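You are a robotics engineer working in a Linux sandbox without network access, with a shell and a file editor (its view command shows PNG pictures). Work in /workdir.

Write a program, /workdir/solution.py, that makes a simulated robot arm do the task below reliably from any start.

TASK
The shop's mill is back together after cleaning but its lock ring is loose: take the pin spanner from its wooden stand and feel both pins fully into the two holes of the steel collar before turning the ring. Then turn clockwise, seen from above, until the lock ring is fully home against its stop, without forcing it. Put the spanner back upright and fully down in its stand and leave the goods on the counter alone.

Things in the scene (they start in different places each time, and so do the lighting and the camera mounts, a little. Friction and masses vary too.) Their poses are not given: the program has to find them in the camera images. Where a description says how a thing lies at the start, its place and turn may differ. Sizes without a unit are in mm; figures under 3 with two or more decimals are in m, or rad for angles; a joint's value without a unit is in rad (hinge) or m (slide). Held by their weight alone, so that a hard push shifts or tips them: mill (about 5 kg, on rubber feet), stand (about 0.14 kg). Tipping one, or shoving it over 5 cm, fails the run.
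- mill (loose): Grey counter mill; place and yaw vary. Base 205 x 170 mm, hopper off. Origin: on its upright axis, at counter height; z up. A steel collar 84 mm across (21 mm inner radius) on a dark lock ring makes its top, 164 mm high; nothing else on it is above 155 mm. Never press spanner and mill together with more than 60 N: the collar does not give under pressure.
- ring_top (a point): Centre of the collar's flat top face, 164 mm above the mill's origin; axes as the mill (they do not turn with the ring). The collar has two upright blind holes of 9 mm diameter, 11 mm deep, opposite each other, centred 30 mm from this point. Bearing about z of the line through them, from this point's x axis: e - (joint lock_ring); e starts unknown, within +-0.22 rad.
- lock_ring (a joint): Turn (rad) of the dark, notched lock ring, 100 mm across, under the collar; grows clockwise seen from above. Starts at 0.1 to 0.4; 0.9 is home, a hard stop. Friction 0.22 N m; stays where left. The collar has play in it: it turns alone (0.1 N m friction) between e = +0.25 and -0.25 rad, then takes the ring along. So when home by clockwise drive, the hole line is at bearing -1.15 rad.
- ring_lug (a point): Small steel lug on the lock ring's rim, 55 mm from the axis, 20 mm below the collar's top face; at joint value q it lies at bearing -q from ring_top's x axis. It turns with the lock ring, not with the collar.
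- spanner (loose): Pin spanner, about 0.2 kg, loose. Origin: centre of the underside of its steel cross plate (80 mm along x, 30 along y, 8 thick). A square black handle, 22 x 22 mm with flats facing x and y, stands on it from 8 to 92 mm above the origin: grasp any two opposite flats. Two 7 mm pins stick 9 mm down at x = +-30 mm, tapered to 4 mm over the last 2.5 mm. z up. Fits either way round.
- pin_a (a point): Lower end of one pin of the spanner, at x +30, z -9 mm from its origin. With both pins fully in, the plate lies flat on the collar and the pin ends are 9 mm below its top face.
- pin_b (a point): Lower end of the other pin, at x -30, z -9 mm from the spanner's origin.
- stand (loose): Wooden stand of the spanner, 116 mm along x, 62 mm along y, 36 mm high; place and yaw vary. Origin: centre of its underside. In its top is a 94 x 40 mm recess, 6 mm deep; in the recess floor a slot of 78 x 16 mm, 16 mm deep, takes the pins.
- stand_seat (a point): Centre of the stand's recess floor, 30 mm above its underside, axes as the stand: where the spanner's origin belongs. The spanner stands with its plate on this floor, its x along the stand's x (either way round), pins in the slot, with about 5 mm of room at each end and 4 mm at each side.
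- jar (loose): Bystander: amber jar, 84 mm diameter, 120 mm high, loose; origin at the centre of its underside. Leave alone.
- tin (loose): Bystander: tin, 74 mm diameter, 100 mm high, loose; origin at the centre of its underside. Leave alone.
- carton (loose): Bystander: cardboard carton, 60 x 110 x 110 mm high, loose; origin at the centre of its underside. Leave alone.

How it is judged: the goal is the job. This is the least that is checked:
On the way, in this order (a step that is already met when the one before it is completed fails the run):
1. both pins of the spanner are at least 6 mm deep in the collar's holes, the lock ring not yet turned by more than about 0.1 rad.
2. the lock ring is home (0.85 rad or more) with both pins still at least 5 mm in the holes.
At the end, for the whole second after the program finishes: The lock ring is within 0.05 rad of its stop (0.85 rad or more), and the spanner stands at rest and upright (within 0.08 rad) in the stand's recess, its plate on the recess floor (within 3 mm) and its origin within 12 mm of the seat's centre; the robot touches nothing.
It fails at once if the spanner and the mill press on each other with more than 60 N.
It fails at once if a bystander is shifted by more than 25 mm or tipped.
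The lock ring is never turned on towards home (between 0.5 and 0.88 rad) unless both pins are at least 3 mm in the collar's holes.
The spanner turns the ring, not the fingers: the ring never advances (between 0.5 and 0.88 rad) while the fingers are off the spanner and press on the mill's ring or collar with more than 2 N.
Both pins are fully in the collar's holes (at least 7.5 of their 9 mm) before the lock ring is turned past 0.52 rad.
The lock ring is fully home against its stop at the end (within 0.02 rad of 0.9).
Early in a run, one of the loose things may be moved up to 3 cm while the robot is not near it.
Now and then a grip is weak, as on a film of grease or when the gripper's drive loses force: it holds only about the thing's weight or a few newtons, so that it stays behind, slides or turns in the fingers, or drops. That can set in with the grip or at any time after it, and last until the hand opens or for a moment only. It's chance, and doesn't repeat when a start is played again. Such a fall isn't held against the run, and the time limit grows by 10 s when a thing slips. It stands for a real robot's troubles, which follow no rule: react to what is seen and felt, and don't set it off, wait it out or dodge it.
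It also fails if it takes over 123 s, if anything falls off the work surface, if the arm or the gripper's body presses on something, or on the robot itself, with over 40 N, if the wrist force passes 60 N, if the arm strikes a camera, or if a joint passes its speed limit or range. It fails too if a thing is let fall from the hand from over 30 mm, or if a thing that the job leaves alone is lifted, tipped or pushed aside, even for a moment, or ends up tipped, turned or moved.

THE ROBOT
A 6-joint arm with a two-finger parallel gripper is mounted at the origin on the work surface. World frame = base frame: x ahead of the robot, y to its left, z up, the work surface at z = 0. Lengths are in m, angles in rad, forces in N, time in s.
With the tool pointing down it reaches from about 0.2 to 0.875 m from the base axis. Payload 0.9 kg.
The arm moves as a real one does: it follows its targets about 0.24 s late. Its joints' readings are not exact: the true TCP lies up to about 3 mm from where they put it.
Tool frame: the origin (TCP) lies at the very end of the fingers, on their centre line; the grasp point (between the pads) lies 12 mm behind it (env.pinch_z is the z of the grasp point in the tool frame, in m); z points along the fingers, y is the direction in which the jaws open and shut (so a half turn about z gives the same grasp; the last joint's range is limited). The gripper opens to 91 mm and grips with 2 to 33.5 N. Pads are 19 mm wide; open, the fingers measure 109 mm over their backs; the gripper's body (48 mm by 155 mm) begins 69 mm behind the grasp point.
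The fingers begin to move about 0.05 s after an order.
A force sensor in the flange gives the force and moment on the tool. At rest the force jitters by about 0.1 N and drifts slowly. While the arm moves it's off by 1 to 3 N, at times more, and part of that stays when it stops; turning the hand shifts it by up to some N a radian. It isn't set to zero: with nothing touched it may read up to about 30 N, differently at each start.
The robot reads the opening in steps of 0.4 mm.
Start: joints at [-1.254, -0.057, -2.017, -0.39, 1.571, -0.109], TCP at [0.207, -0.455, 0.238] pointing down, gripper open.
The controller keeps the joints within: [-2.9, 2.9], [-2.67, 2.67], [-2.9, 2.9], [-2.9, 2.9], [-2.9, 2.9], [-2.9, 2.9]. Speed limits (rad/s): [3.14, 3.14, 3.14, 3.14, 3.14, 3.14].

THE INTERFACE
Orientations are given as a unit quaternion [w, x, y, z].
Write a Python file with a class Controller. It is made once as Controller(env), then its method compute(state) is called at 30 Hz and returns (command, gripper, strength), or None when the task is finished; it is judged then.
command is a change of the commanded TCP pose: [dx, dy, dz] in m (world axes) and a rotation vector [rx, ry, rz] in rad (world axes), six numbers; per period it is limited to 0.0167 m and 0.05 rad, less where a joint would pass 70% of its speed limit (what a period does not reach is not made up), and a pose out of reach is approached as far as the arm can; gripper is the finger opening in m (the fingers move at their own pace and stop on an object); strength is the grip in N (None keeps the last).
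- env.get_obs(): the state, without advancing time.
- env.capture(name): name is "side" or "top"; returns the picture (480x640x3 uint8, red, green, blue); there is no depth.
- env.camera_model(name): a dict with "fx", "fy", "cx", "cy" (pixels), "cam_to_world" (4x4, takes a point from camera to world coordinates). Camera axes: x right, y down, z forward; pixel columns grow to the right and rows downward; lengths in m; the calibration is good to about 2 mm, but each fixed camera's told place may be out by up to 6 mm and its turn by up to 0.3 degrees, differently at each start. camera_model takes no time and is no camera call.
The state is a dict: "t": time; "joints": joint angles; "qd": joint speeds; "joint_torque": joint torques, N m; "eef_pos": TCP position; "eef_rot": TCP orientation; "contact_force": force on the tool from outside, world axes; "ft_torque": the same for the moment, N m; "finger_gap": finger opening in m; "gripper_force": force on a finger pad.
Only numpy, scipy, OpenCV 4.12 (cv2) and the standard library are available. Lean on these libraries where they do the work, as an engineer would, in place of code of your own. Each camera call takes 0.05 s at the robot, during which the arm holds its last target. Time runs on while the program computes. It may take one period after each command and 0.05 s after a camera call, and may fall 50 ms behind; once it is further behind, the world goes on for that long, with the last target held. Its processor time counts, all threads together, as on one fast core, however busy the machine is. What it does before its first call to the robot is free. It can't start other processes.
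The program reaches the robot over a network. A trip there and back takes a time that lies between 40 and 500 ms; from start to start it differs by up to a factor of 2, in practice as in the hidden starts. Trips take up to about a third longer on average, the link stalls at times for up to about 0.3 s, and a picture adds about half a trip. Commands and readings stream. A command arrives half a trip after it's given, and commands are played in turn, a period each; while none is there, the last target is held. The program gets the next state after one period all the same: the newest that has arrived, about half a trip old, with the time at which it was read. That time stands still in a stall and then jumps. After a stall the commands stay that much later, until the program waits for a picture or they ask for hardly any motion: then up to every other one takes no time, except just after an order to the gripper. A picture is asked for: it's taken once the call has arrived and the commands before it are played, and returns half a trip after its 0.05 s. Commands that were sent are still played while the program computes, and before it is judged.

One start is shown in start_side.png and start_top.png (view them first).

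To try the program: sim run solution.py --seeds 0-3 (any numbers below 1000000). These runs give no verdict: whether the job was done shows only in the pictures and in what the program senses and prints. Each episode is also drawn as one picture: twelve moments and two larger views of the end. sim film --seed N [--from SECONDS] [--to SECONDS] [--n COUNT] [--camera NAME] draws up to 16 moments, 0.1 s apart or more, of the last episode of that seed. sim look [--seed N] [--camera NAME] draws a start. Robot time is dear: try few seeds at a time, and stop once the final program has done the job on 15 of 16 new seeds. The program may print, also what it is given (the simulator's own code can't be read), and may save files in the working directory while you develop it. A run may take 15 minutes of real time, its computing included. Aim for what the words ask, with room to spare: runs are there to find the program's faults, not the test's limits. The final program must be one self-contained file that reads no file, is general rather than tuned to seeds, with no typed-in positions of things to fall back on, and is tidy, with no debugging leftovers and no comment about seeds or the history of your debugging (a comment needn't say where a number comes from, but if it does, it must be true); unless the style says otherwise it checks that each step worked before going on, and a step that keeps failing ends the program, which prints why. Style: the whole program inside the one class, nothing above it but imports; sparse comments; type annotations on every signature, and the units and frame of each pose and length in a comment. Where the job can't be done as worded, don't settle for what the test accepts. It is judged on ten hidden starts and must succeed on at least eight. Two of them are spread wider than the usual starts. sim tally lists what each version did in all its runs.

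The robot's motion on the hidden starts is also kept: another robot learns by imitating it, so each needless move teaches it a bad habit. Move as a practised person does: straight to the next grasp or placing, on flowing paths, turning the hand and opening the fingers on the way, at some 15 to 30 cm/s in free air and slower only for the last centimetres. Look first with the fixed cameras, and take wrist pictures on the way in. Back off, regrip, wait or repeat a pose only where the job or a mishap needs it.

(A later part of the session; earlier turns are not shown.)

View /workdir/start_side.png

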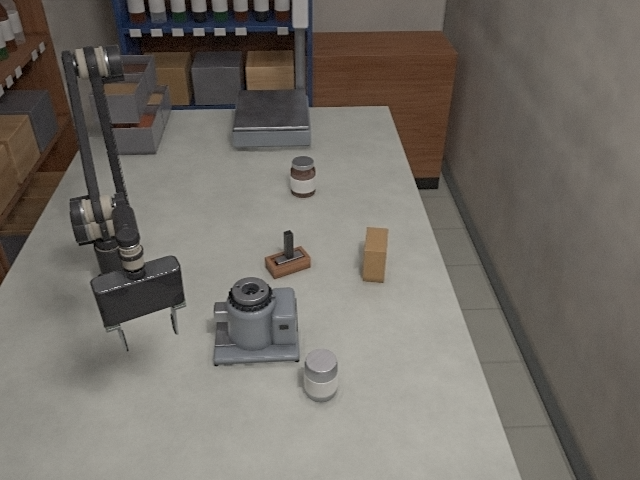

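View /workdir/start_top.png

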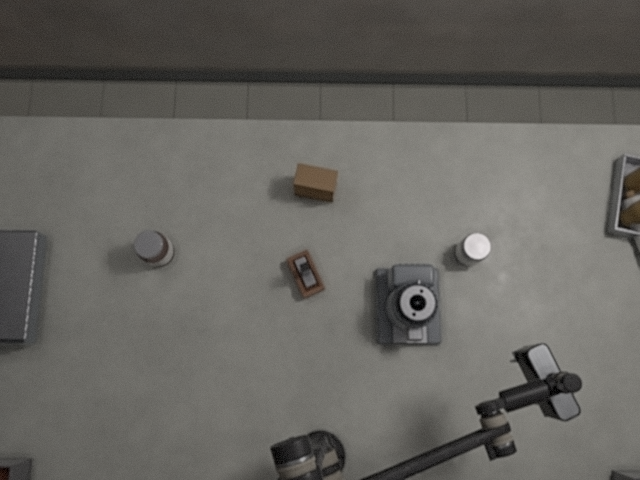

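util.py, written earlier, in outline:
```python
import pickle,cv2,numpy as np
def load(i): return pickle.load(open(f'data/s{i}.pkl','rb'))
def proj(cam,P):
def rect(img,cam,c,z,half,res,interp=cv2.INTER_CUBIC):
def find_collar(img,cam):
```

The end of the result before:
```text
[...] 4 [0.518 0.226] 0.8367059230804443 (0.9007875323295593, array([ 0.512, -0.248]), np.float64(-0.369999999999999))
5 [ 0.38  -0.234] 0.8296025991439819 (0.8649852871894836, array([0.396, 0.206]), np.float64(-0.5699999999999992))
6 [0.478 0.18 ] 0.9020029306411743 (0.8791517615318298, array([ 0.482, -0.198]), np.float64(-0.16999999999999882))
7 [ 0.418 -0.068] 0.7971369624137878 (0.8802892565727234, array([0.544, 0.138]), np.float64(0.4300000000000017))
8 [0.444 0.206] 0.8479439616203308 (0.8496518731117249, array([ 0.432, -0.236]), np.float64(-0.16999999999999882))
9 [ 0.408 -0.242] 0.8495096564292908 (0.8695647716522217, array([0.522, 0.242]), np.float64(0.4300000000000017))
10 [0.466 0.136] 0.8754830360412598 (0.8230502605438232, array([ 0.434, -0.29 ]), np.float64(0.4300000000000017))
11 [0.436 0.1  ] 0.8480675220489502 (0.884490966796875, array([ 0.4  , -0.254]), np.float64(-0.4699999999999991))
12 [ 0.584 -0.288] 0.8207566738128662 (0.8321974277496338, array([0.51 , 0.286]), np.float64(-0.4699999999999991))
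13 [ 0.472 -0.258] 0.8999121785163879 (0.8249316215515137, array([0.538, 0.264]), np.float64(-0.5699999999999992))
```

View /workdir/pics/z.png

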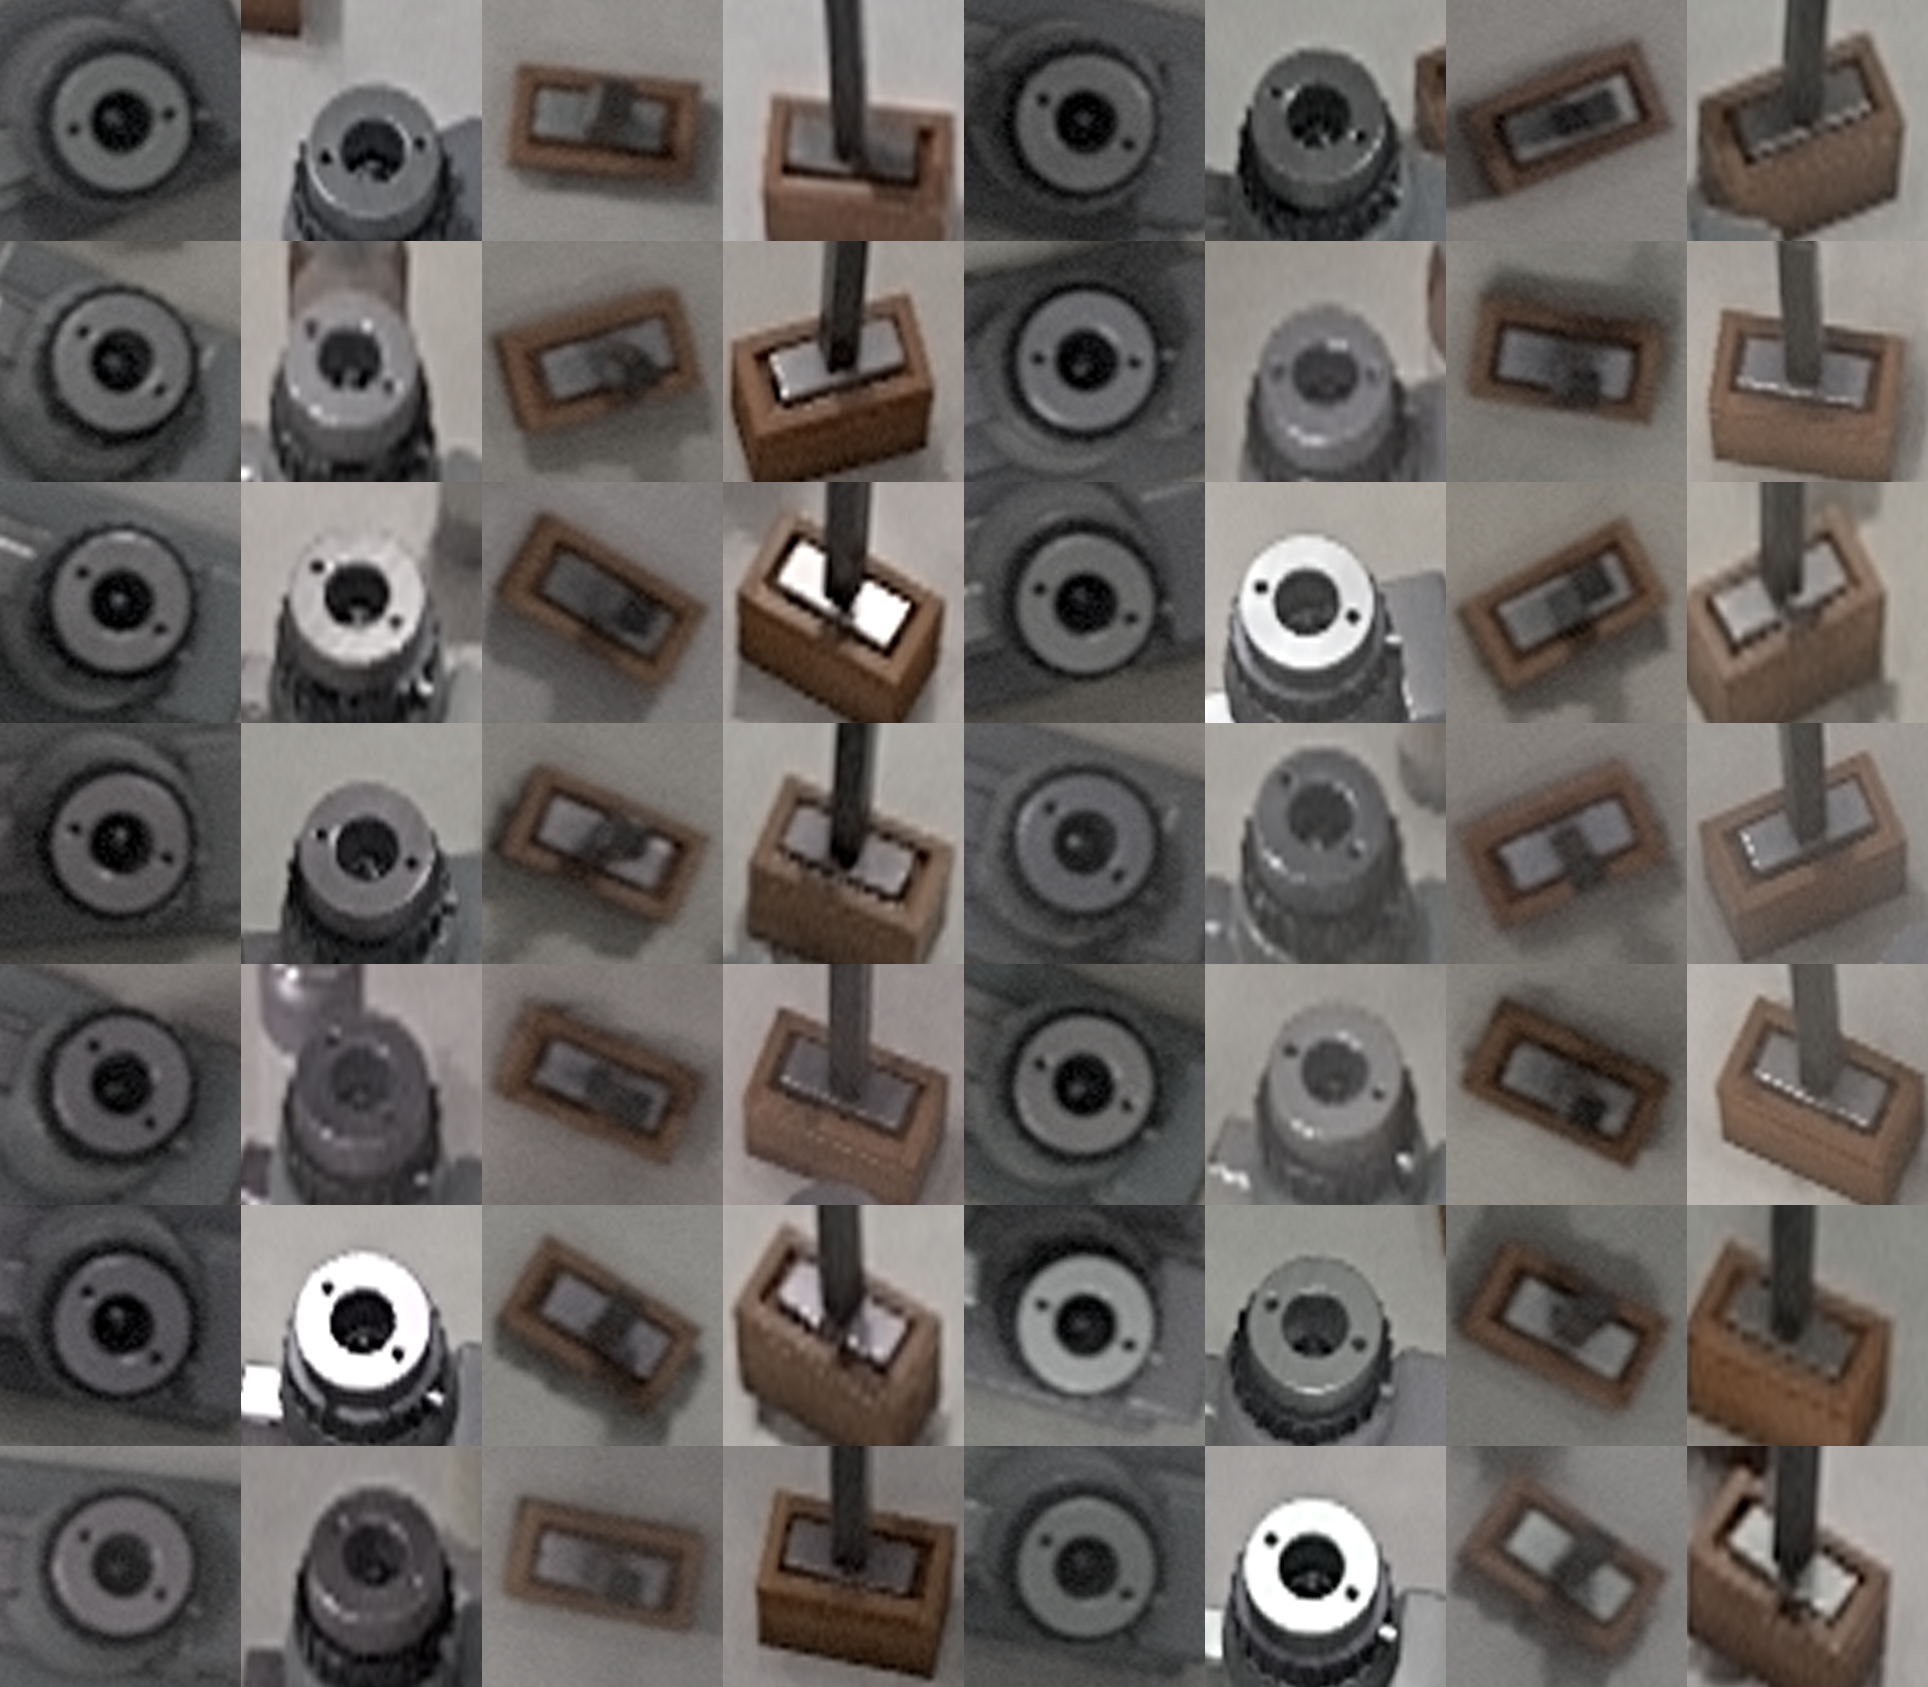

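```bash
cd /workdir; cat > exp1.py <<'E'
import numpy as np, pickle, os, cv2
from scipy.spatial.transform import Rotation as Ro
exec(open('/workdir/util.py').read())
class Controller:
    def __init__(s, env):
        s.env=env; s.log=[]; s.pics=[]; s.g=s.run(); s.grip=0.091; s.n=0
        s.cam={c:env.camera_model(c) for c in('top','side')}
    def compute(s,st):
        s.st=st
        if s.n==0:
            s.p=st['eef_pos'].copy(); s.R=Ro.from_quat(st['eef_rot'],scalar_first=True)
        s.n+=1
        s.log.append((dict(st),s.p.copy(),s.R.as_quat()))
        try: c=next(s.g)
        except StopIteration:
            pickle.dump(dict(log=s.log,pics=s.pics,cam=s.cam),open('/workdir/data/e1_%d.pkl'%os.getpid(),'wb')); print(os.getpid()); return None
        return c,s.grip,33.5
    def move(s,p,yaw,v=0.2):
        p0=s.p.copy(); R0=s.R; R1=Ro.from_euler('xz',[np.pi,yaw]); w=(R1*R0.inv()).as_rotvec()
        n=int(max(np.linalg.norm(p-p0)/v*1.5,np.linalg.norm(w)/0.7,0.4)*30)
        for i in range(1,n+1):
            u=i/n; u=u*u*(3-2*u); q=p0+(p-p0)*u; R=Ro.from_rotvec(w*u)*R0
            c=np.r_[q-s.p,(R*s.R.inv()).as_rotvec()]; s.p=q; s.R=R
            yield c
    def wait(s,n):
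        for i in range(n): yield np.zeros(6)
    def shot(s,tag):
        for c in('top','side'):
            im=s.env.capture(c); s.pics.append((tag,c,im,s.env.get_obs()))
    def run(s):
        s.shot('start'); im=s.pics[0][2]
        c,_=find_collar(im,s.cam['top']); _,p,th=find_stand(im,s.cam['top'])
        yield from s.move(np.r_[p,0.24],th)
        yield from s.move(np.r_[p,0.135],th); yield from s.wait(30); s.shot('hover')
        yield from s.move(np.r_[p,0.135],th-np.pi/2); yield from s.wait(30); s.shot('hover90')
        yield from s.move(np.r_[p,0.135],th); yield from s.wait(10)
        yield from s.move(np.r_[p,0.09],th); yield from s.wait(30); s.shot('low')
        s.grip=0; yield from s.wait(45); s.shot('grip')
        yield from s.move(np.r_[p,0.26],th); yield from s.wait(30); s.shot('up')
        yield from s.move(np.r_[c,0.245],-0.3); yield from s.wait(30); s.shot('collar')
        yield from s.move(np.r_[p,0.26],th)
        yield from s.move(np.r_[p,0.095],th); yield from s.wait(20); s.grip=0.09; yield from s.wait(20)
E
sim run exp1.py --seeds 0-2; ls pics data
```

```text
seed 0: ran (33.74 s, 0.38 s of it while the program computed)
  peaks (forces smoothed over 0.04 s; joint_speed as a share of its limit): {'wrist_N': 3.22, 'joint_speed': 0.34}
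  printed:
    3685
seed 1: ran (34.51 s, 0.31 s of it while the program computed)
  peaks (forces smoothed over 0.04 s; joint_speed as a share of its limit): {'wrist_N': 2.29, 'joint_speed': 0.33}
  printed:
    3686
seed 2: ran (32.38 s, 0.47 s of it while the program computed)
  peaks (forces smoothed over 0.04 s; joint_speed as a share of its limit): {'wrist_N': 2.88, 'joint_speed': 0.33}
  printed:
    3687
seed 0 drawn, picture: /workdir/pics/film_17_0.png
seed 1 drawn, picture: /workdir/pics/film_17_1.png
seed 2 drawn, picture: /workdir/pics/film_17_2.png
3 run
data:
e1_3685.pkl
e1_3686.pkl
e1_3687.pkl
s0.pkl
s1.pkl
s10.pkl
s11.pkl
s12.pkl
s13.pkl
s2.pkl
s3.pkl
s4.pkl
s5.pkl
s6.pkl
s7.pkl
s8.pkl
s9.pkl

pics:
film_17_0.png
film_17_1.png
film_17_2.png
look_1.png
m_side.png
m_top.png
z.png
```

```bash
cd /workdir; cat > v1.py <<'E'
from util import *
rows=[]
for f in (3685,3686,3687):
    d=pickle.load(open(f'data/e1_{f}.pkl','rb'))
    for cam in('top','side'):
        r=[]
        for tag,c,im,o in d['pics']:
            if c!=cam or tag=='low': continue
            uv=proj(d['cam'][c],o['eef_pos']); 
            r.append(cv2.resize(cv2.getRectSubPix(im,(107,107),tuple(np.round(uv).astype(float))),None,fx=3,fy=3,interpolation=cv2.INTER_CUBIC))
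        rows.append(np.hstack(r))
cv2.imwrite('pics/z.png',np.vstack(rows)[:,:,::-1])
E
python3 v1.py; python3 -c "import matplotlib; print(matplotlib.__version__)"
```

View /workdir/pics/z.png

View /workdir/pics/film_17_0.png

```text
Traceback (most recent call last):
  File "<string>", line 1, in <module>
    import matplotlib; print(matplotlib.__version__)
    ^^^^^^^^^^^^^^^^^
ModuleNotFoundError: No module named 'matplotlib'
```

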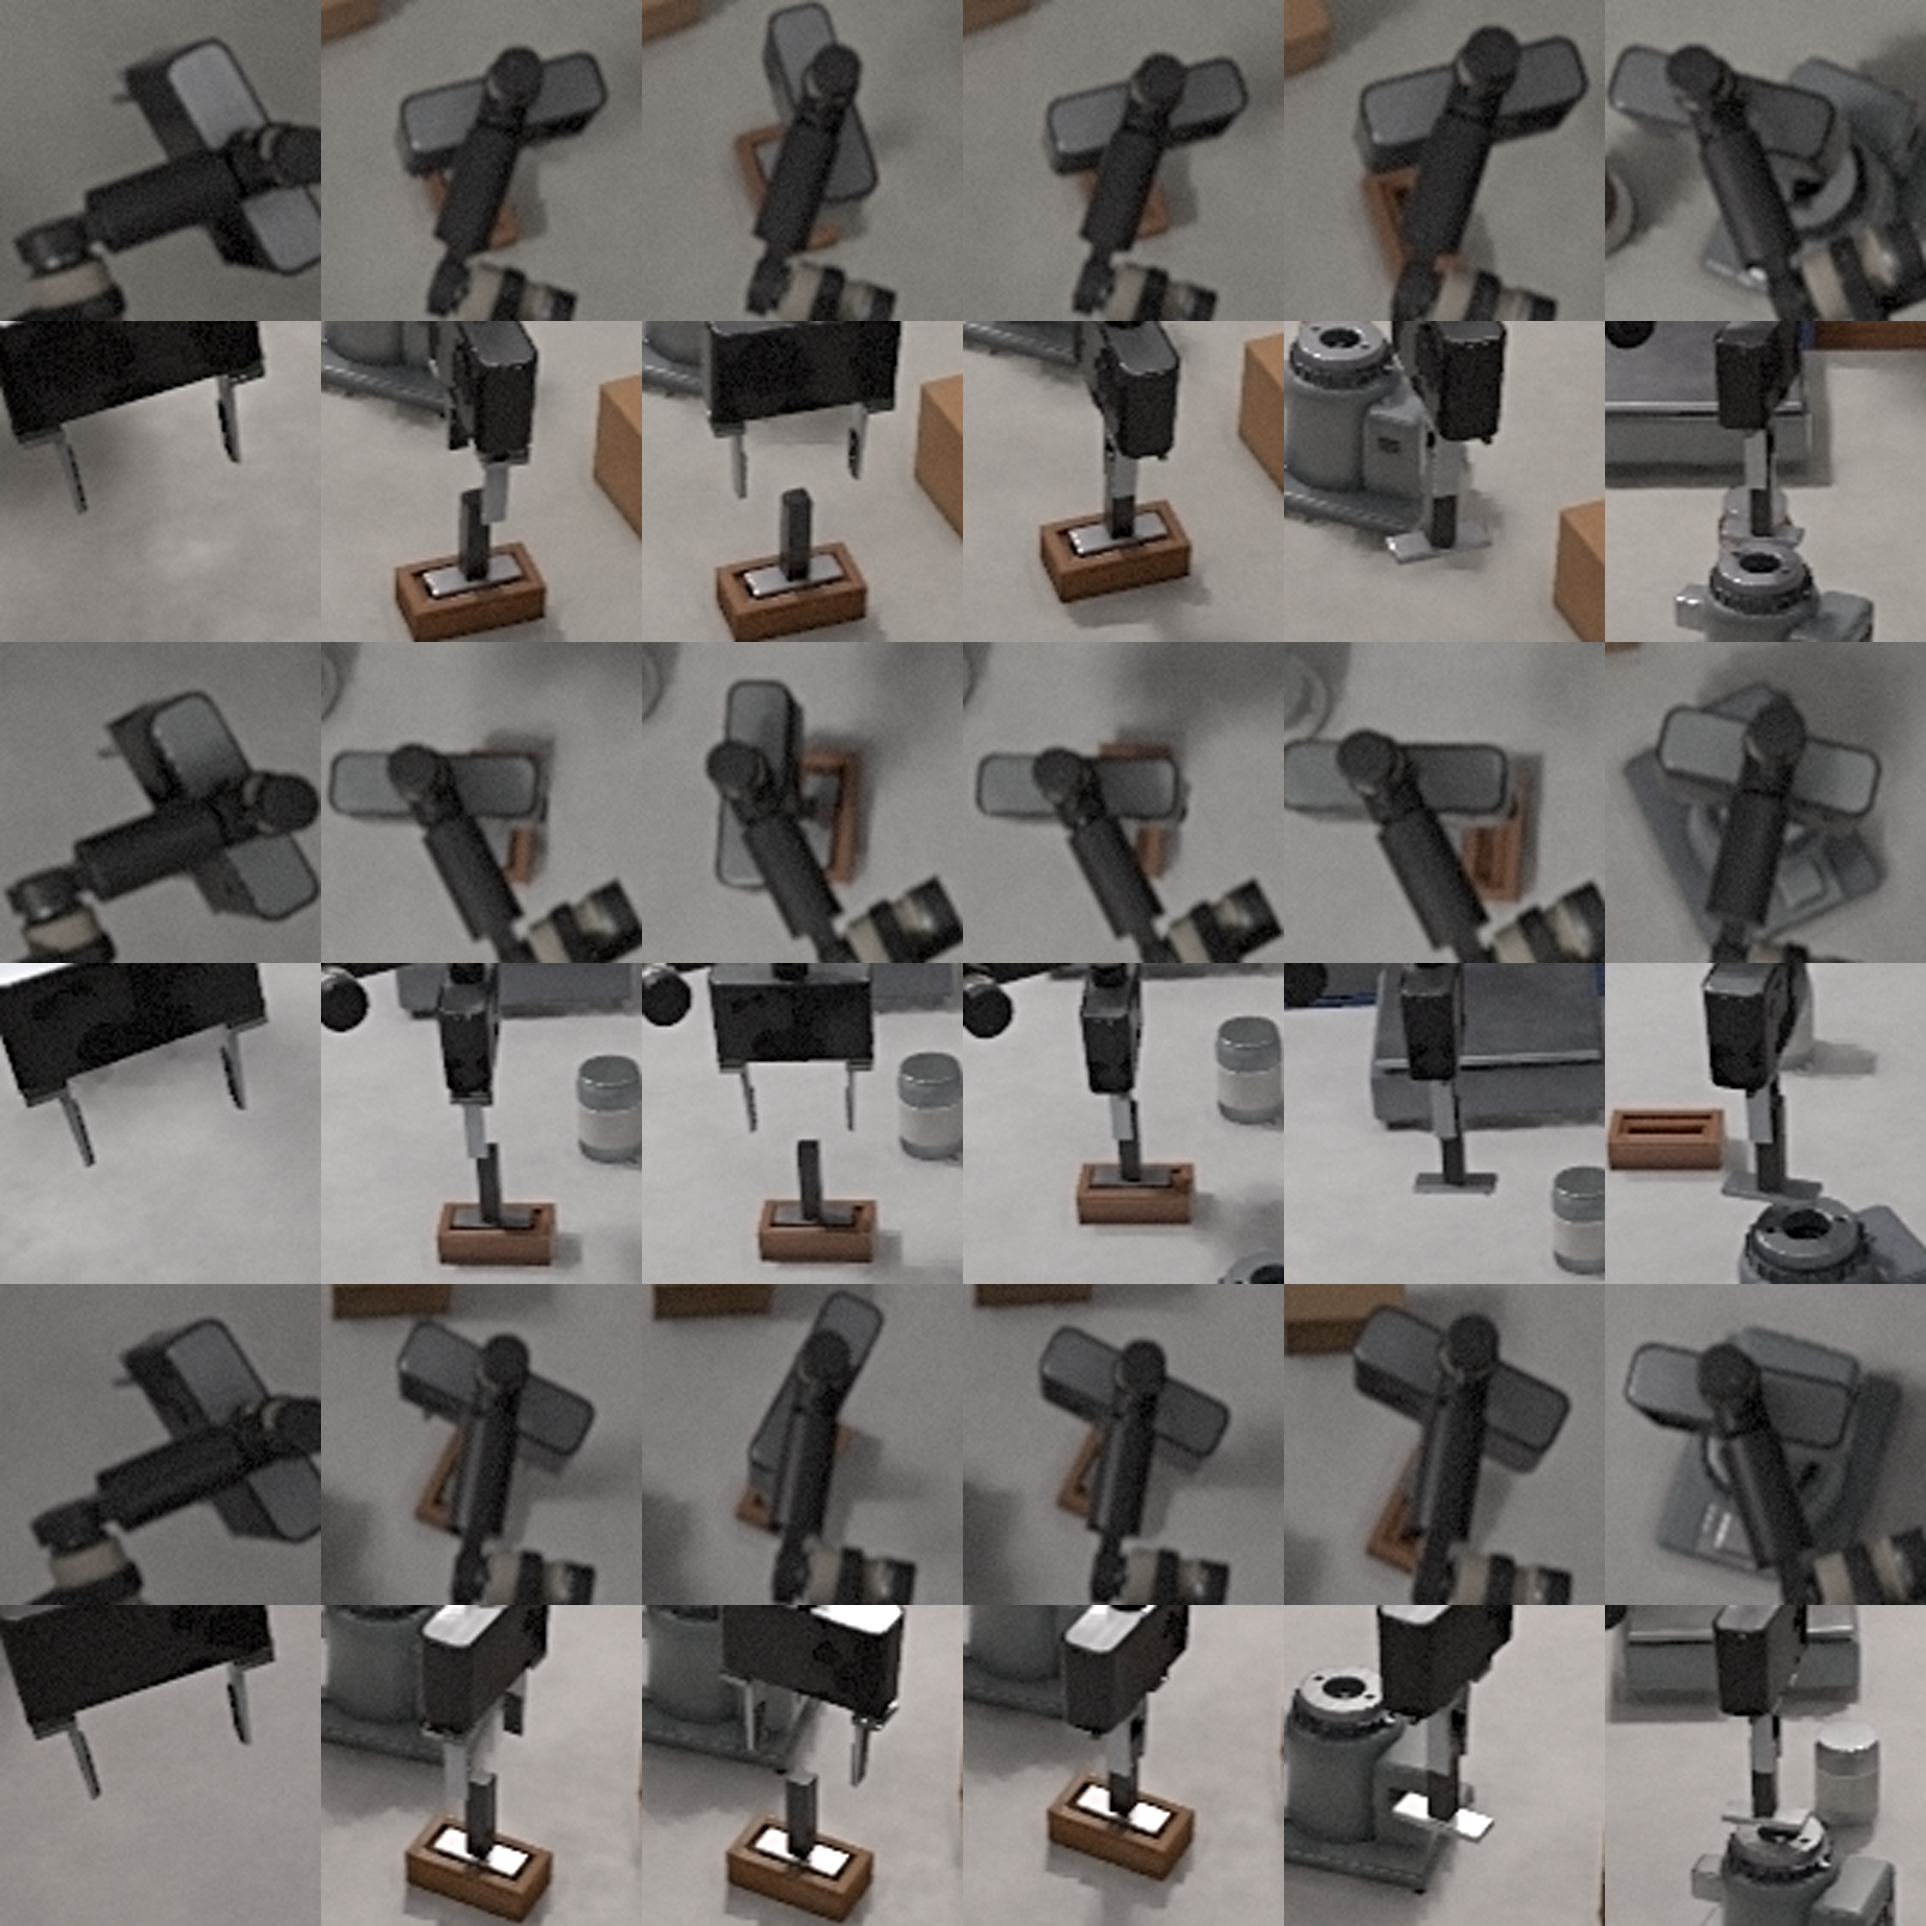

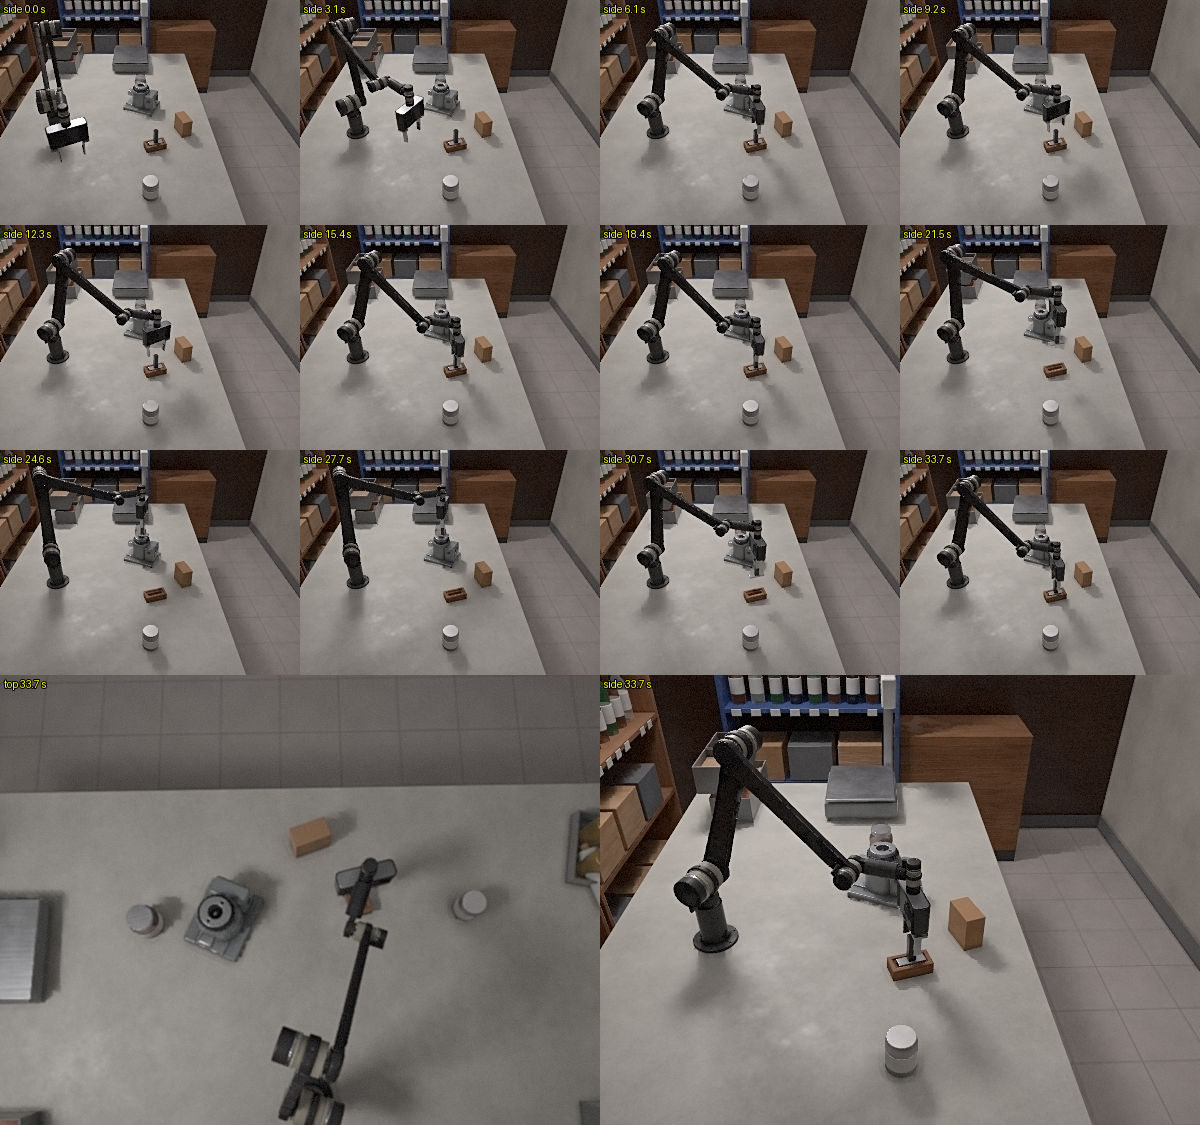

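```bash
cd /workdir; cat > v2.py <<'E'
from util import *
import sys
from scipy.spatial.transform import Rotation as Ro
np.set_printoptions(precision=2,suppress=True,linewidth=220,floatmode='fixed')
d=pickle.load(open(f'data/e1_3686.pkl','rb'))
for i,(st,p,q) in enumerate(d['log']):
    if i%8: continue
    R=Ro.from_quat(st['eef_rot'],scalar_first=True)
    print('%.2f'%st['t'],p*1e3,(st['eef_pos']-p)*1e3,(R*Ro.from_quat(q).inv()).as_rotvec()*1e3,st['contact_force'],st['ft_torque']*100,'%.1f %.1f'%(st['finger_gap']*1e3,st['gripper_force']))
print([(t,c,round(o['t'],2)) for t,c,_,o in d['pics']])
E
python3 v2.py
```

```text
0.00 [ 206.20 -453.90  235.63] [0.00 0.00 0.00] [0.00 0.00 0.00] [ 0.69 -4.87 -2.15] [1.39 0.46 0.13] 91.3 0.0
1.28 [ 207.47 -449.04  235.66] [-1.27 -4.87 -0.01] [-0.00  0.03 -7.34] [ 0.62 -4.75 -2.04] [ 1.01  0.61 -0.28] 91.3 0.0
1.55 [ 211.10 -435.11  235.74] [ -4.90 -18.81   0.37] [ -0.93  -0.22 -28.37] [ 0.96 -4.67 -2.05] [ 0.49 -0.05  0.27] 90.9 0.0
1.83 [ 216.85 -413.10  235.88] [ -9.13 -34.79   2.31] [ -6.56   0.14 -51.23] [ 0.48 -4.96 -1.28] [ 0.05  1.03 -0.45] 90.9 0.0
2.10 [ 224.45 -383.96  236.06] [-11.98 -48.61   2.71] [ -7.42  -1.75 -71.25] [ 0.81 -4.82 -2.03] [ 0.52  0.51 -0.52] 90.9 0.0
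2.32 [ 233.66 -348.67  236.28] [-16.23 -65.45   2.64] [ -6.84  -2.15 -96.68] [ 1.77 -4.53 -1.52] [ 0.50  0.49 -0.70] 90.9 0.0
2.62 [ 244.22 -308.21  236.52] [-17.78 -71.82   2.67] [  -6.45   -2.60 -106.40] [ 1.13 -4.19 -1.04] [0.34 0.55 0.42] 90.9 0.0
2.90 [ 255.88 -263.55  236.80] [-19.61 -79.28   2.68] [  -6.14   -3.00 -117.22] [ 0.45 -4.26 -2.03] [ 1.24  0.84 -1.10] 90.9 0.0
3.14 [ 268.37 -215.67  237.09] [-22.29 -90.04   2.65] [  -5.85   -3.37 -134.03] [ 1.14 -4.59 -1.69] [ 1.52  0.91 -0.13] 90.9 0.0
3.43 [ 281.46 -165.54  237.40] [-22.37 -92.32   2.64] [  -4.21   -5.62 -137.94] [ 2.05 -4.63 -1.20] [ 1.13  0.57 -0.40] 90.9 0.0
3.68 [ 294.88 -114.12  237.72] [ -24.74 -100.24    2.58] [  -5.28   -4.48 -150.19] [ 0.95 -4.22 -3.75] [ 1.26  1.25 -0.80] 90.9 0.0
3.96 [308.37 -62.41 238.03] [ -24.65 -100.43    2.52] [  -4.77   -5.20 -150.40] [ 0.47 -3.70 -4.34] [ 1.37  1.00 -1.33] 90.9 0.0
4.22 [321.70 -11.36 238.35] [ -24.52 -100.19    2.46] [  -3.95   -5.88 -149.90] [ 2.33 -4.42 -2.90] [ 1.72  0.45 -1.34] 90.9 0.0
4.49 [334.59  38.04 238.65] [-24.56 -97.76   2.07] [  -2.76   -5.32 -146.15] [ 1.80 -2.14 -1.04] [ 1.62  1.24 -1.59] 90.9 0.0
4.75 [346.80  84.83 238.94] [-24.75 -93.50   0.86] [   3.03   -3.83 -139.35] [ 2.73 -2.88 -1.21] [ 1.09  0.75 -1.71] 90.9 0.0
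5.03 [358.08 128.03 239.20] [-23.38 -86.49   1.04] [   2.18   -3.19 -128.64] [ 1.70 -3.62 -1.82] [ 2.24  1.59 -1.53] 90.9 0.0
5.28 [368.16 166.66 239.44] [-22.19 -80.18   1.21] [   2.62   -2.72 -118.93] [ 1.38 -3.45 -2.88] [ 1.90  1.54 -1.83] 90.9 0.0
5.56 [376.80 199.76 239.64] [-19.78 -69.03   1.40] [   3.38   -2.18 -102.18] [ 3.91 -2.60 -1.33] [ 1.34  1.61 -1.94] 90.9 0.0
5.81 [383.74 226.34 239.81] [-17.70 -59.76   1.52] [  3.30  -1.93 -88.09] [ 1.41 -2.48 -2.52] [ 1.66  2.48 -2.18] 90.9 0.0
6.05 [388.72 245.44 239.92] [-13.38 -49.69   2.36] [  0.22  -5.01 -72.49] [ 2.67 -2.85 -1.04] [ 1.80  1.96 -1.50] 90.9 0.0
6.35 [391.50 256.08 239.99] [ -7.42 -30.97   2.67] [ -1.20  -6.41 -44.64] [ 1.43 -2.06 -2.67] [ 1.46  2.45 -2.36] 90.9 0.0
6.62 [392.00 258.00 235.11] [ -2.84 -13.87   7.69] [ -1.55  -6.96 -18.89] [ 2.48 -1.53 -2.13] [ 2.24  2.10 -1.70] 90.9 0.0
6.89 [392.00 258.00 190.92] [-0.28 -3.98 51.90] [-1.60 -7.33 -3.98] [ 2.06 -2.02 -2.10] [ 2.42  2.65 -1.68] 90.9 0.0
7.17 [392.00 258.00 143.42] [ 1.53 -1.09 84.29] [ -0.14 -10.50  -0.54] [ 1.42 -0.27 -1.73] [ 1.04  3.06 -0.86] 90.9 0.0
7.42 [392.00 258.00 135.00] [ 1.69 -0.85 53.51] [-0.82 -9.13 -0.26] [ 1.98 -1.77 -1.77] [ 1.50  2.00 -1.49] 90.9 0.0
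7.70 [392.00 258.00 135.00] [ 1.06 -1.28 12.85] [-1.91 -6.97 -0.48] [ 1.92 -2.03 -1.80] [ 1.66  2.27 -0.76] 90.9 0.0
7.96 [392.00 258.00 135.00] [ 1.19 -2.00  4.31] [-1.38 -8.02 -2.00] [ 2.33 -1.54 -1.76] [ 0.74  1.33 -1.48] 90.9 0.0
8.21 [392.00 258.00 135.00] [ 0.65 -1.62  3.20] [-1.51 -7.80 -0.73] [ 2.14 -1.30 -1.84] [ 0.70  1.52 -0.96] 90.9 0.0
9.29 [392.00 258.00 135.00] [ 0.31 -1.41  2.87] [-1.85 -7.29 35.53] [ 1.87 -1.12 -1.50] [ 0.86  1.74 -1.45] 90.9 0.0
9.54 [392.00 258.00 135.00] [ 0.31 -1.41  2.87] [ -2.35  -7.15 172.29] [ 2.24 -1.27 -1.55] [ 1.44  1.22 -0.71] 90.9 0.0
9.82 [392.00 258.00 135.00] [ 0.30 -1.41  2.84] [ -2.97  -6.91 338.92] [ 2.59 -1.80 -1.06] [ 1.18  2.16 -0.73] 90.9 0.0
10.07 [392.00 258.00 135.00] [ 0.24 -1.43  2.70] [ -4.17  -6.47 469.15] [ 2.97 -2.00 -1.75] [ 1.10  1.96 -1.02] 90.9 0.0
10.36 [392.00 258.00 135.00] [-0.27 -1.68  2.14] [ -5.80  -3.88 507.50] [ 2.89 -3.14 -1.21] [ 1.94  1.11 -1.35] 90.9 0.0
10.62 [392.00 258.00 135.00] [-0.79 -1.94  1.57] [ -7.04  -0.92 503.65] [ 3.04 -4.25 -2.98] [ 2.07  0.73 -0.12] 90.9 0.0
10.87 [392.00 258.00 135.00] [-0.79 -1.95  1.57] [ -7.54   0.73 462.87] [-0.01 -4.17 -1.52] [2.01 0.04 0.79] 90.9 0.0
11.15 [392.00 258.00 135.00] [-0.80 -1.95  1.57] [ -8.13   2.08 321.26] [ 0.88 -5.09 -2.20] [ 1.73 -1.06  1.41] 90.9 0.0
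11.43 [392.00 258.00 135.00] [-0.85 -1.89  1.57] [ -8.48   2.74 140.47] [ 0.08 -5.25 -2.45] [ 1.32 -1.04  1.81] 90.9 0.0
11.68 [392.00 258.00 135.00] [-0.90 -1.80  1.58] [-8.51  3.15 32.34] [-0.68 -5.98 -2.03] [ 1.67 -1.13  2.24] 90.9 0.0
11.95 [392.00 258.00 135.00] [-0.15 -1.32  2.50] [-7.63  2.10  3.49] [-0.72 -5.76 -1.72] [ 1.86 -1.14  1.64] 90.9 0.0
12.21 [392.00 258.00 135.00] [ 0.15 -1.29  2.78] [-7.39  1.76  0.55] [-0.80 -5.37 -1.79] [ 1.29 -0.97  2.31] 90.9 0.0
13.28 [392.00 258.00 135.00] [ 0.34 -1.48  2.85] [ -7.33   1.63 -25.14] [-0.72 -5.43 -1.64] [ 0.98 -1.47  1.91] 90.9 0.0
13.55 [392.00 258.00 135.00] [ 0.35 -1.48  2.85] [  -7.43    1.16 -153.93] [-0.73 -5.48 -1.70] [ 1.33 -0.49  1.51] 90.9 0.0
13.82 [392.00 258.00 135.00] [ 0.35 -1.48  2.85] [  -7.52    0.55 -317.84] [ 0.04 -5.38 -2.89] [ 2.08 -1.89  1.64] 90.9 0.0
14.07 [392.00 258.00 135.00] [ 0.37 -1.47  2.87] [  -7.52   -0.06 -450.97] [ 0.10 -5.08 -1.85] [ 2.01 -0.71  0.70] 90.9 0.0
14.36 [392.00 258.00 135.00] [ 0.90 -1.36  3.24] [  -6.45   -2.50 -503.33] [-0.21 -4.98 -1.57] [ 2.95 -0.13  0.46] 90.9 0.0
14.60 [392.00 258.00 135.00] [ 1.44 -1.16  3.63] [  -4.87   -4.76 -532.76] [ 1.69 -3.78 -2.57] [ 2.45  0.65 -0.09] 90.9 0.0
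14.89 [392.00 258.00 135.00] [ 1.48 -1.15  3.47] [  -3.85   -6.00 -448.27] [ 2.26 -4.18 -1.67] [ 2.09  1.05 -0.80] 90.9 0.0
15.16 [392.00 258.00 135.00] [ 1.42 -1.13  3.27] [  -3.24   -6.73 -331.78] [ 1.84 -2.86 -2.04] [ 2.07  2.34 -1.12] 90.9 0.0
15.42 [392.00 258.00 135.00] [ 1.29 -0.99  3.11] [  -2.58   -6.75 -164.99] [ 2.67 -2.53 -1.17] [ 1.69  1.87 -0.58] 90.9 0.0
15.69 [392.00 258.00 135.00] [ 1.27 -0.98  3.02] [ -2.18  -6.73 -34.76] [ 2.09 -1.44 -2.52] [ 1.66  2.01 -1.16] 90.9 0.0
15.96 [392.00 258.00 101.67] [ 0.64 -1.30 36.17] [-1.91 -6.97 -3.25] [ 1.66 -1.50 -1.79] [ 0.88  3.08 -1.40] 90.9 0.0
16.23 [392.00 258.00  90.00] [ 0.84 -0.75 41.82] [ -0.07 -10.62   0.70] [ 1.34 -1.06 -1.24] [ 0.28  1.50 -1.46] 90.9 0.0
16.49 [392.00 258.00  90.00] [-0.03 -1.12 11.75] [-1.66 -6.85  1.02] [ 1.52 -1.44 -2.26] [ 1.17  2.70 -1.03] 90.9 0.0
16.76 [392.00 258.00  90.00] [ 0.64 -1.68  4.04] [-1.77 -8.00 -0.47] [ 1.92 -1.53 -1.58] [ 0.91  1.53 -0.75] 90.9 0.0
17.02 [392.00 258.00  90.00] [ 0.41 -1.36  3.09] [-0.82 -7.27 -0.20] [ 1.80 -1.56 -1.70] [ 0.83  1.61 -1.76] 90.9 0.0
18.07 [392.00 258.00  90.00] [ 0.41 -1.56  2.87] [-1.68 -7.30 -0.40] [ 2.12 -1.28 -1.41] [ 1.40  2.18 -0.98] 90.9 0.0
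18.36 [392.00 258.00  90.00] [ 0.39 -1.53  2.86] [-1.73 -7.32 -0.29] [ 1.97 -1.31 -1.73] [ 0.89  1.73 -0.83] 67.6 0.0
18.60 [392.00 258.00  90.00] [ 0.90 -2.69  2.85] [ -7.83 -10.31  -2.38] [ 2.10 -2.93 -1.59] [-24.52  -5.63  -0.63] 31.7 0.4
18.88 [392.00 258.00  90.00] [ 0.64 -2.28  2.74] [-4.82 -8.55 -1.58] [ 2.22 -1.67 -2.15] [ 1.50  1.68 -0.69] 22.2 33.1
19.15 [392.00 258.00  90.00] [ 0.64 -2.27  2.74] [-4.82 -8.55 -1.57] [ 2.20 -1.73 -2.24] [ 1.36  1.49 -0.79] 22.2 33.1
20.20 [392.00 258.00  90.35] [ 0.64 -2.27  2.40] [-4.82 -8.55 -1.56] [ 2.11 -1.59 -1.88] [ 1.00  1.29 -1.18] 22.2 33.1
20.47 [392.00 258.00 114.09] [  0.64  -2.27 -21.35] [-4.82 -8.56 -1.57] [ 2.04 -1.76 -2.07] [ 1.30  1.65 -1.09] 22.2 33.1
20.73 [392.00 258.00 161.63] [ -1.43  -2.94 -67.23] [-6.58 -2.01 -1.18] [ 2.14 -1.73 -4.20] [ 0.98  1.75 -0.72] 22.2 33.1
20.98 [392.00 258.00 213.92] [ -0.96  -1.20 -94.19] [-1.04 -2.28 -0.24] [ 2.34 -1.91 -4.75] [ 2.04  2.36 -0.91] 22.2 33.1
21.27 [392.00 258.00 251.94] [ -0.33  -0.64 -81.33] [-0.62 -3.11  0.22] [ 2.53 -0.80 -5.04] [ 1.57  3.76 -1.02] 22.2 33.1
21.54 [392.00 258.00 260.00] [ -0.11  -0.53 -39.83] [-0.20 -3.94  0.22] [ 1.56 -1.17 -4.23] [ 2.41  3.35 -1.02] 22.2 33.1
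21.77 [392.00 258.00 260.00] [-0.30 -0.61 -9.43] [ 0.15 -4.65  0.32] [ 2.79 -1.71 -3.61] [ 1.51  3.23 -0.35] 22.2 33.1
22.07 [392.00 258.00 260.00] [-0.27 -0.99  1.24] [-1.52 -5.76  0.82] [ 2.75 -1.46 -4.10] [ 1.28  3.89 -1.01] 22.2 33.1
22.33 [392.00 258.00 260.00] [-0.03 -1.11  2.50] [-1.74 -6.64  0.71] [ 2.06 -1.47 -3.83] [ 1.60  3.85 -1.01] 22.2 33.1
23.43 [393.20 254.13 259.83] [-0.85  2.39  3.03] [-1.72 -7.27  2.47] [ 1.84 -1.22 -3.78] [ 1.93  3.33 -1.71] 22.2 33.1
23.72 [399.52 233.70 258.92] [-7.12 22.70  4.08] [-1.64 -7.52 16.95] [ 1.87 -1.53 -4.12] [ 2.13  3.53 -1.01] 22.2 33.1
23.98 [410.14 199.40 257.38] [-14.70  49.74   6.51] [-0.81 -9.63 35.88] [ 2.57  0.21 -3.37] [ 4.34  4.23 -0.14] 22.2 33.1
24.23 [423.75 155.41 255.42] [-22.37  73.05   6.55] [-2.06 -7.74 51.18] [ 1.37 -0.67 -3.40] [ 3.24  3.88 -0.92] 22.2 33.1
24.52 [439.07 105.93 253.21] [-25.85  83.73   6.63] [-2.94 -6.30 58.18] [ 3.60 -1.03 -4.96] [ 2.90  4.03 -0.27] 22.2 33.1
24.78 [454.79  55.14 250.94] [-27.58  89.85   6.93] [-3.13 -6.25 62.20] [ 2.98 -0.55 -5.35] [ 2.99  3.47 -0.18] 22.2 33.1
25.03 [469.62   7.23 248.80] [-28.41  91.44   7.63] [-3.22 -7.73 63.14] [ 2.71 -1.67 -4.17] [ 1.70  2.51 -0.99] 22.2 33.1
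25.31 [482.26 -33.62 246.98] [-26.83  81.13   5.79] [-6.29 -4.59 54.63] [ 2.29 -2.34 -3.36] [ 0.83  2.28 -0.72] 22.2 33.1
25.57 [491.42 -63.21 245.66] [-21.90  64.79   5.10] [-4.65 -4.40 42.97] [ 1.60 -1.64 -3.26] [ 1.14  1.44 -0.17] 22.2 33.1
25.83 [495.80 -77.36 245.03] [-14.20  40.14   4.34] [-6.78 -4.64 26.78] [ 2.88 -1.99 -2.68] [ 1.85  2.22 -0.06] 22.2 33.1
26.11 [496.00 -78.00 245.00] [-4.45 12.87  3.40] [-4.40 -6.00  9.27] [ 2.84 -1.97 -3.89] [ 0.22  2.08 -0.81] 22.2 33.1
26.38 [496.00 -78.00 245.00] [-0.38  0.71  2.89] [-3.60 -6.42  1.40] [ 2.11 -2.00 -4.25] [-0.11  2.71 -1.00] 22.2 33.1
26.65 [496.00 -78.00 245.00] [ 0.28 -1.11  2.86] [-3.27 -6.69  0.32] [ 2.05 -2.18 -3.54] [ 1.48  2.39 -1.24] 22.2 33.1
26.80 [496.00 -78.00 245.00] [ 0.39 -1.04  2.87] [-2.13 -7.04  0.15] [ 1.78 -2.42 -3.54] [ 1.79  3.29 -1.04] 22.2 33.1
27.95 [493.02 -68.36 245.43] [  3.32 -11.08   2.42] [-3.23 -6.73 -6.73] [ 1.96 -2.15 -4.15] [ 2.16  3.41 -1.74] 22.2 33.1
28.26 [484.93 -42.24 246.60] [ 11.26 -37.15   1.50] [ -8.14  -5.98 -24.22] [ 1.97 -2.57 -3.93] [ 1.65  1.20 -0.72] 22.2 33.1
28.53 [473.04  -3.81 248.31] [ 18.60 -59.62   0.63] [ -5.22  -7.36 -40.05] [ 3.01 -2.94 -2.69] [-0.12  3.01 -2.11] 22.2 33.1
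28.79 [458.63  42.73 250.39] [ 24.56 -78.78  -0.40] [ -3.75  -7.19 -53.04] [ 2.90 -2.11 -2.89] [-0.29  2.23 -1.77] 22.2 33.1
29.07 [443.01  93.19 252.64] [ 27.72 -88.25  -0.85] [ -2.90  -7.29 -59.53] [ 2.92 -2.56 -4.70] [ 0.39  2.10 -1.47] 22.2 33.1
29.33 [427.47 143.39 254.88] [ 28.79 -91.13  -0.95] [ -2.14  -7.50 -61.49] [ 1.21 -3.47 -3.91] [ 0.65  2.17 -1.66] 22.2 33.1
29.60 [413.31 189.14 256.93] [ 27.32 -85.83  -0.75] [  1.80  -7.11 -58.25] [ 4.13 -1.95 -4.06] [ 1.07  3.00 -1.41] 22.2 33.1
29.87 [401.82 226.26 258.58] [ 21.84 -72.54  -1.65] [  3.37  -3.60 -47.23] [ 3.08 -1.04 -1.95] [ 0.61  2.81 -0.75] 22.2 33.1
30.12 [394.30 250.55 259.67] [ 15.43 -54.52  -0.28] [  3.88  -4.43 -34.58] [ 2.58 -1.10 -3.96] [ 2.68  2.53 -0.44] 22.2 33.1
30.38 [392.00 258.00 259.64] [  7.52 -28.84   1.50] [  1.82  -5.25 -17.00] [ 2.43 -0.97 -3.39] [ 3.20  3.14 -0.77] 22.2 33.1
30.66 [392.00 258.00 235.46] [ 2.01 -7.80 26.99] [-0.62 -6.60 -3.98] [ 2.02 -1.45 -3.63] [ 3.88  3.49 -1.13] 22.2 33.1
30.91 [392.00 258.00 187.51] [ 1.55 -1.84 73.47] [ -0.02 -10.05  -0.86] [ 2.74 -1.77 -2.77] [ 2.94  1.57 -1.27] 22.2 33.1
31.19 [392.00 258.00 135.81] [ 1.25 -1.21 94.80] [-1.05 -8.42 -0.56] [ 2.51 -0.83 -3.05] [1.44 2.27 0.02] 22.2 33.1
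31.45 [392.00 258.00 100.37] [ 1.53 -1.02 83.91] [-1.40 -7.70 -0.55] [ 0.99 -1.91 -2.49] [ 1.49  3.00 -1.29] 22.2 33.1
31.73 [392.00 258.00  95.00] [ 1.31 -1.13 38.94] [-1.86 -6.78 -0.56] [ 1.17 -2.22 -2.34] [ 0.94  2.76 -1.02] 22.2 33.1
31.99 [392.00 258.00  95.00] [ 0.76 -1.62  9.31] [-2.14 -6.22 -0.97] [ 1.66 -1.69 -3.92] [ 1.04  2.77 -1.20] 22.2 33.1
32.22 [392.00 258.00  95.00] [ 1.18 -2.24  4.06] [-2.16 -8.03 -2.18] [ 1.50 -1.80 -3.37] [-0.27  3.68 -1.15] 22.2 33.1
32.52 [392.00 258.00  95.00] [ 0.88 -2.26  3.07] [-4.64 -9.13 -0.66] [ 2.22 -1.43 -3.14] [-0.33  2.53 -0.58] 22.2 33.1
32.80 [392.00 258.00  95.00] [ 0.14 -0.30  3.26] [ 2.35 -6.96 -0.87] [ 1.94 -1.32 -1.41] [ 1.45  2.10 -1.13] 53.9 0.0
[('start', 'top', 0.28), ('start', 'side', 0.72), ('hover', 'top', 8.69), ('hover', 'side', 9.06), ('hover90', 'top', 12.72), ('hover90', 'side', 13.12), ('low', 'top', 17.48), ('low', 'side', 17.89), ('grip', 'top', 19.79), ('grip', 'side', 20.17), ('up', 'top', 22.88), ('up', 'side', 23.28), ('collar', 'top', 27.32), ('collar', 'side', 27.73)]
```

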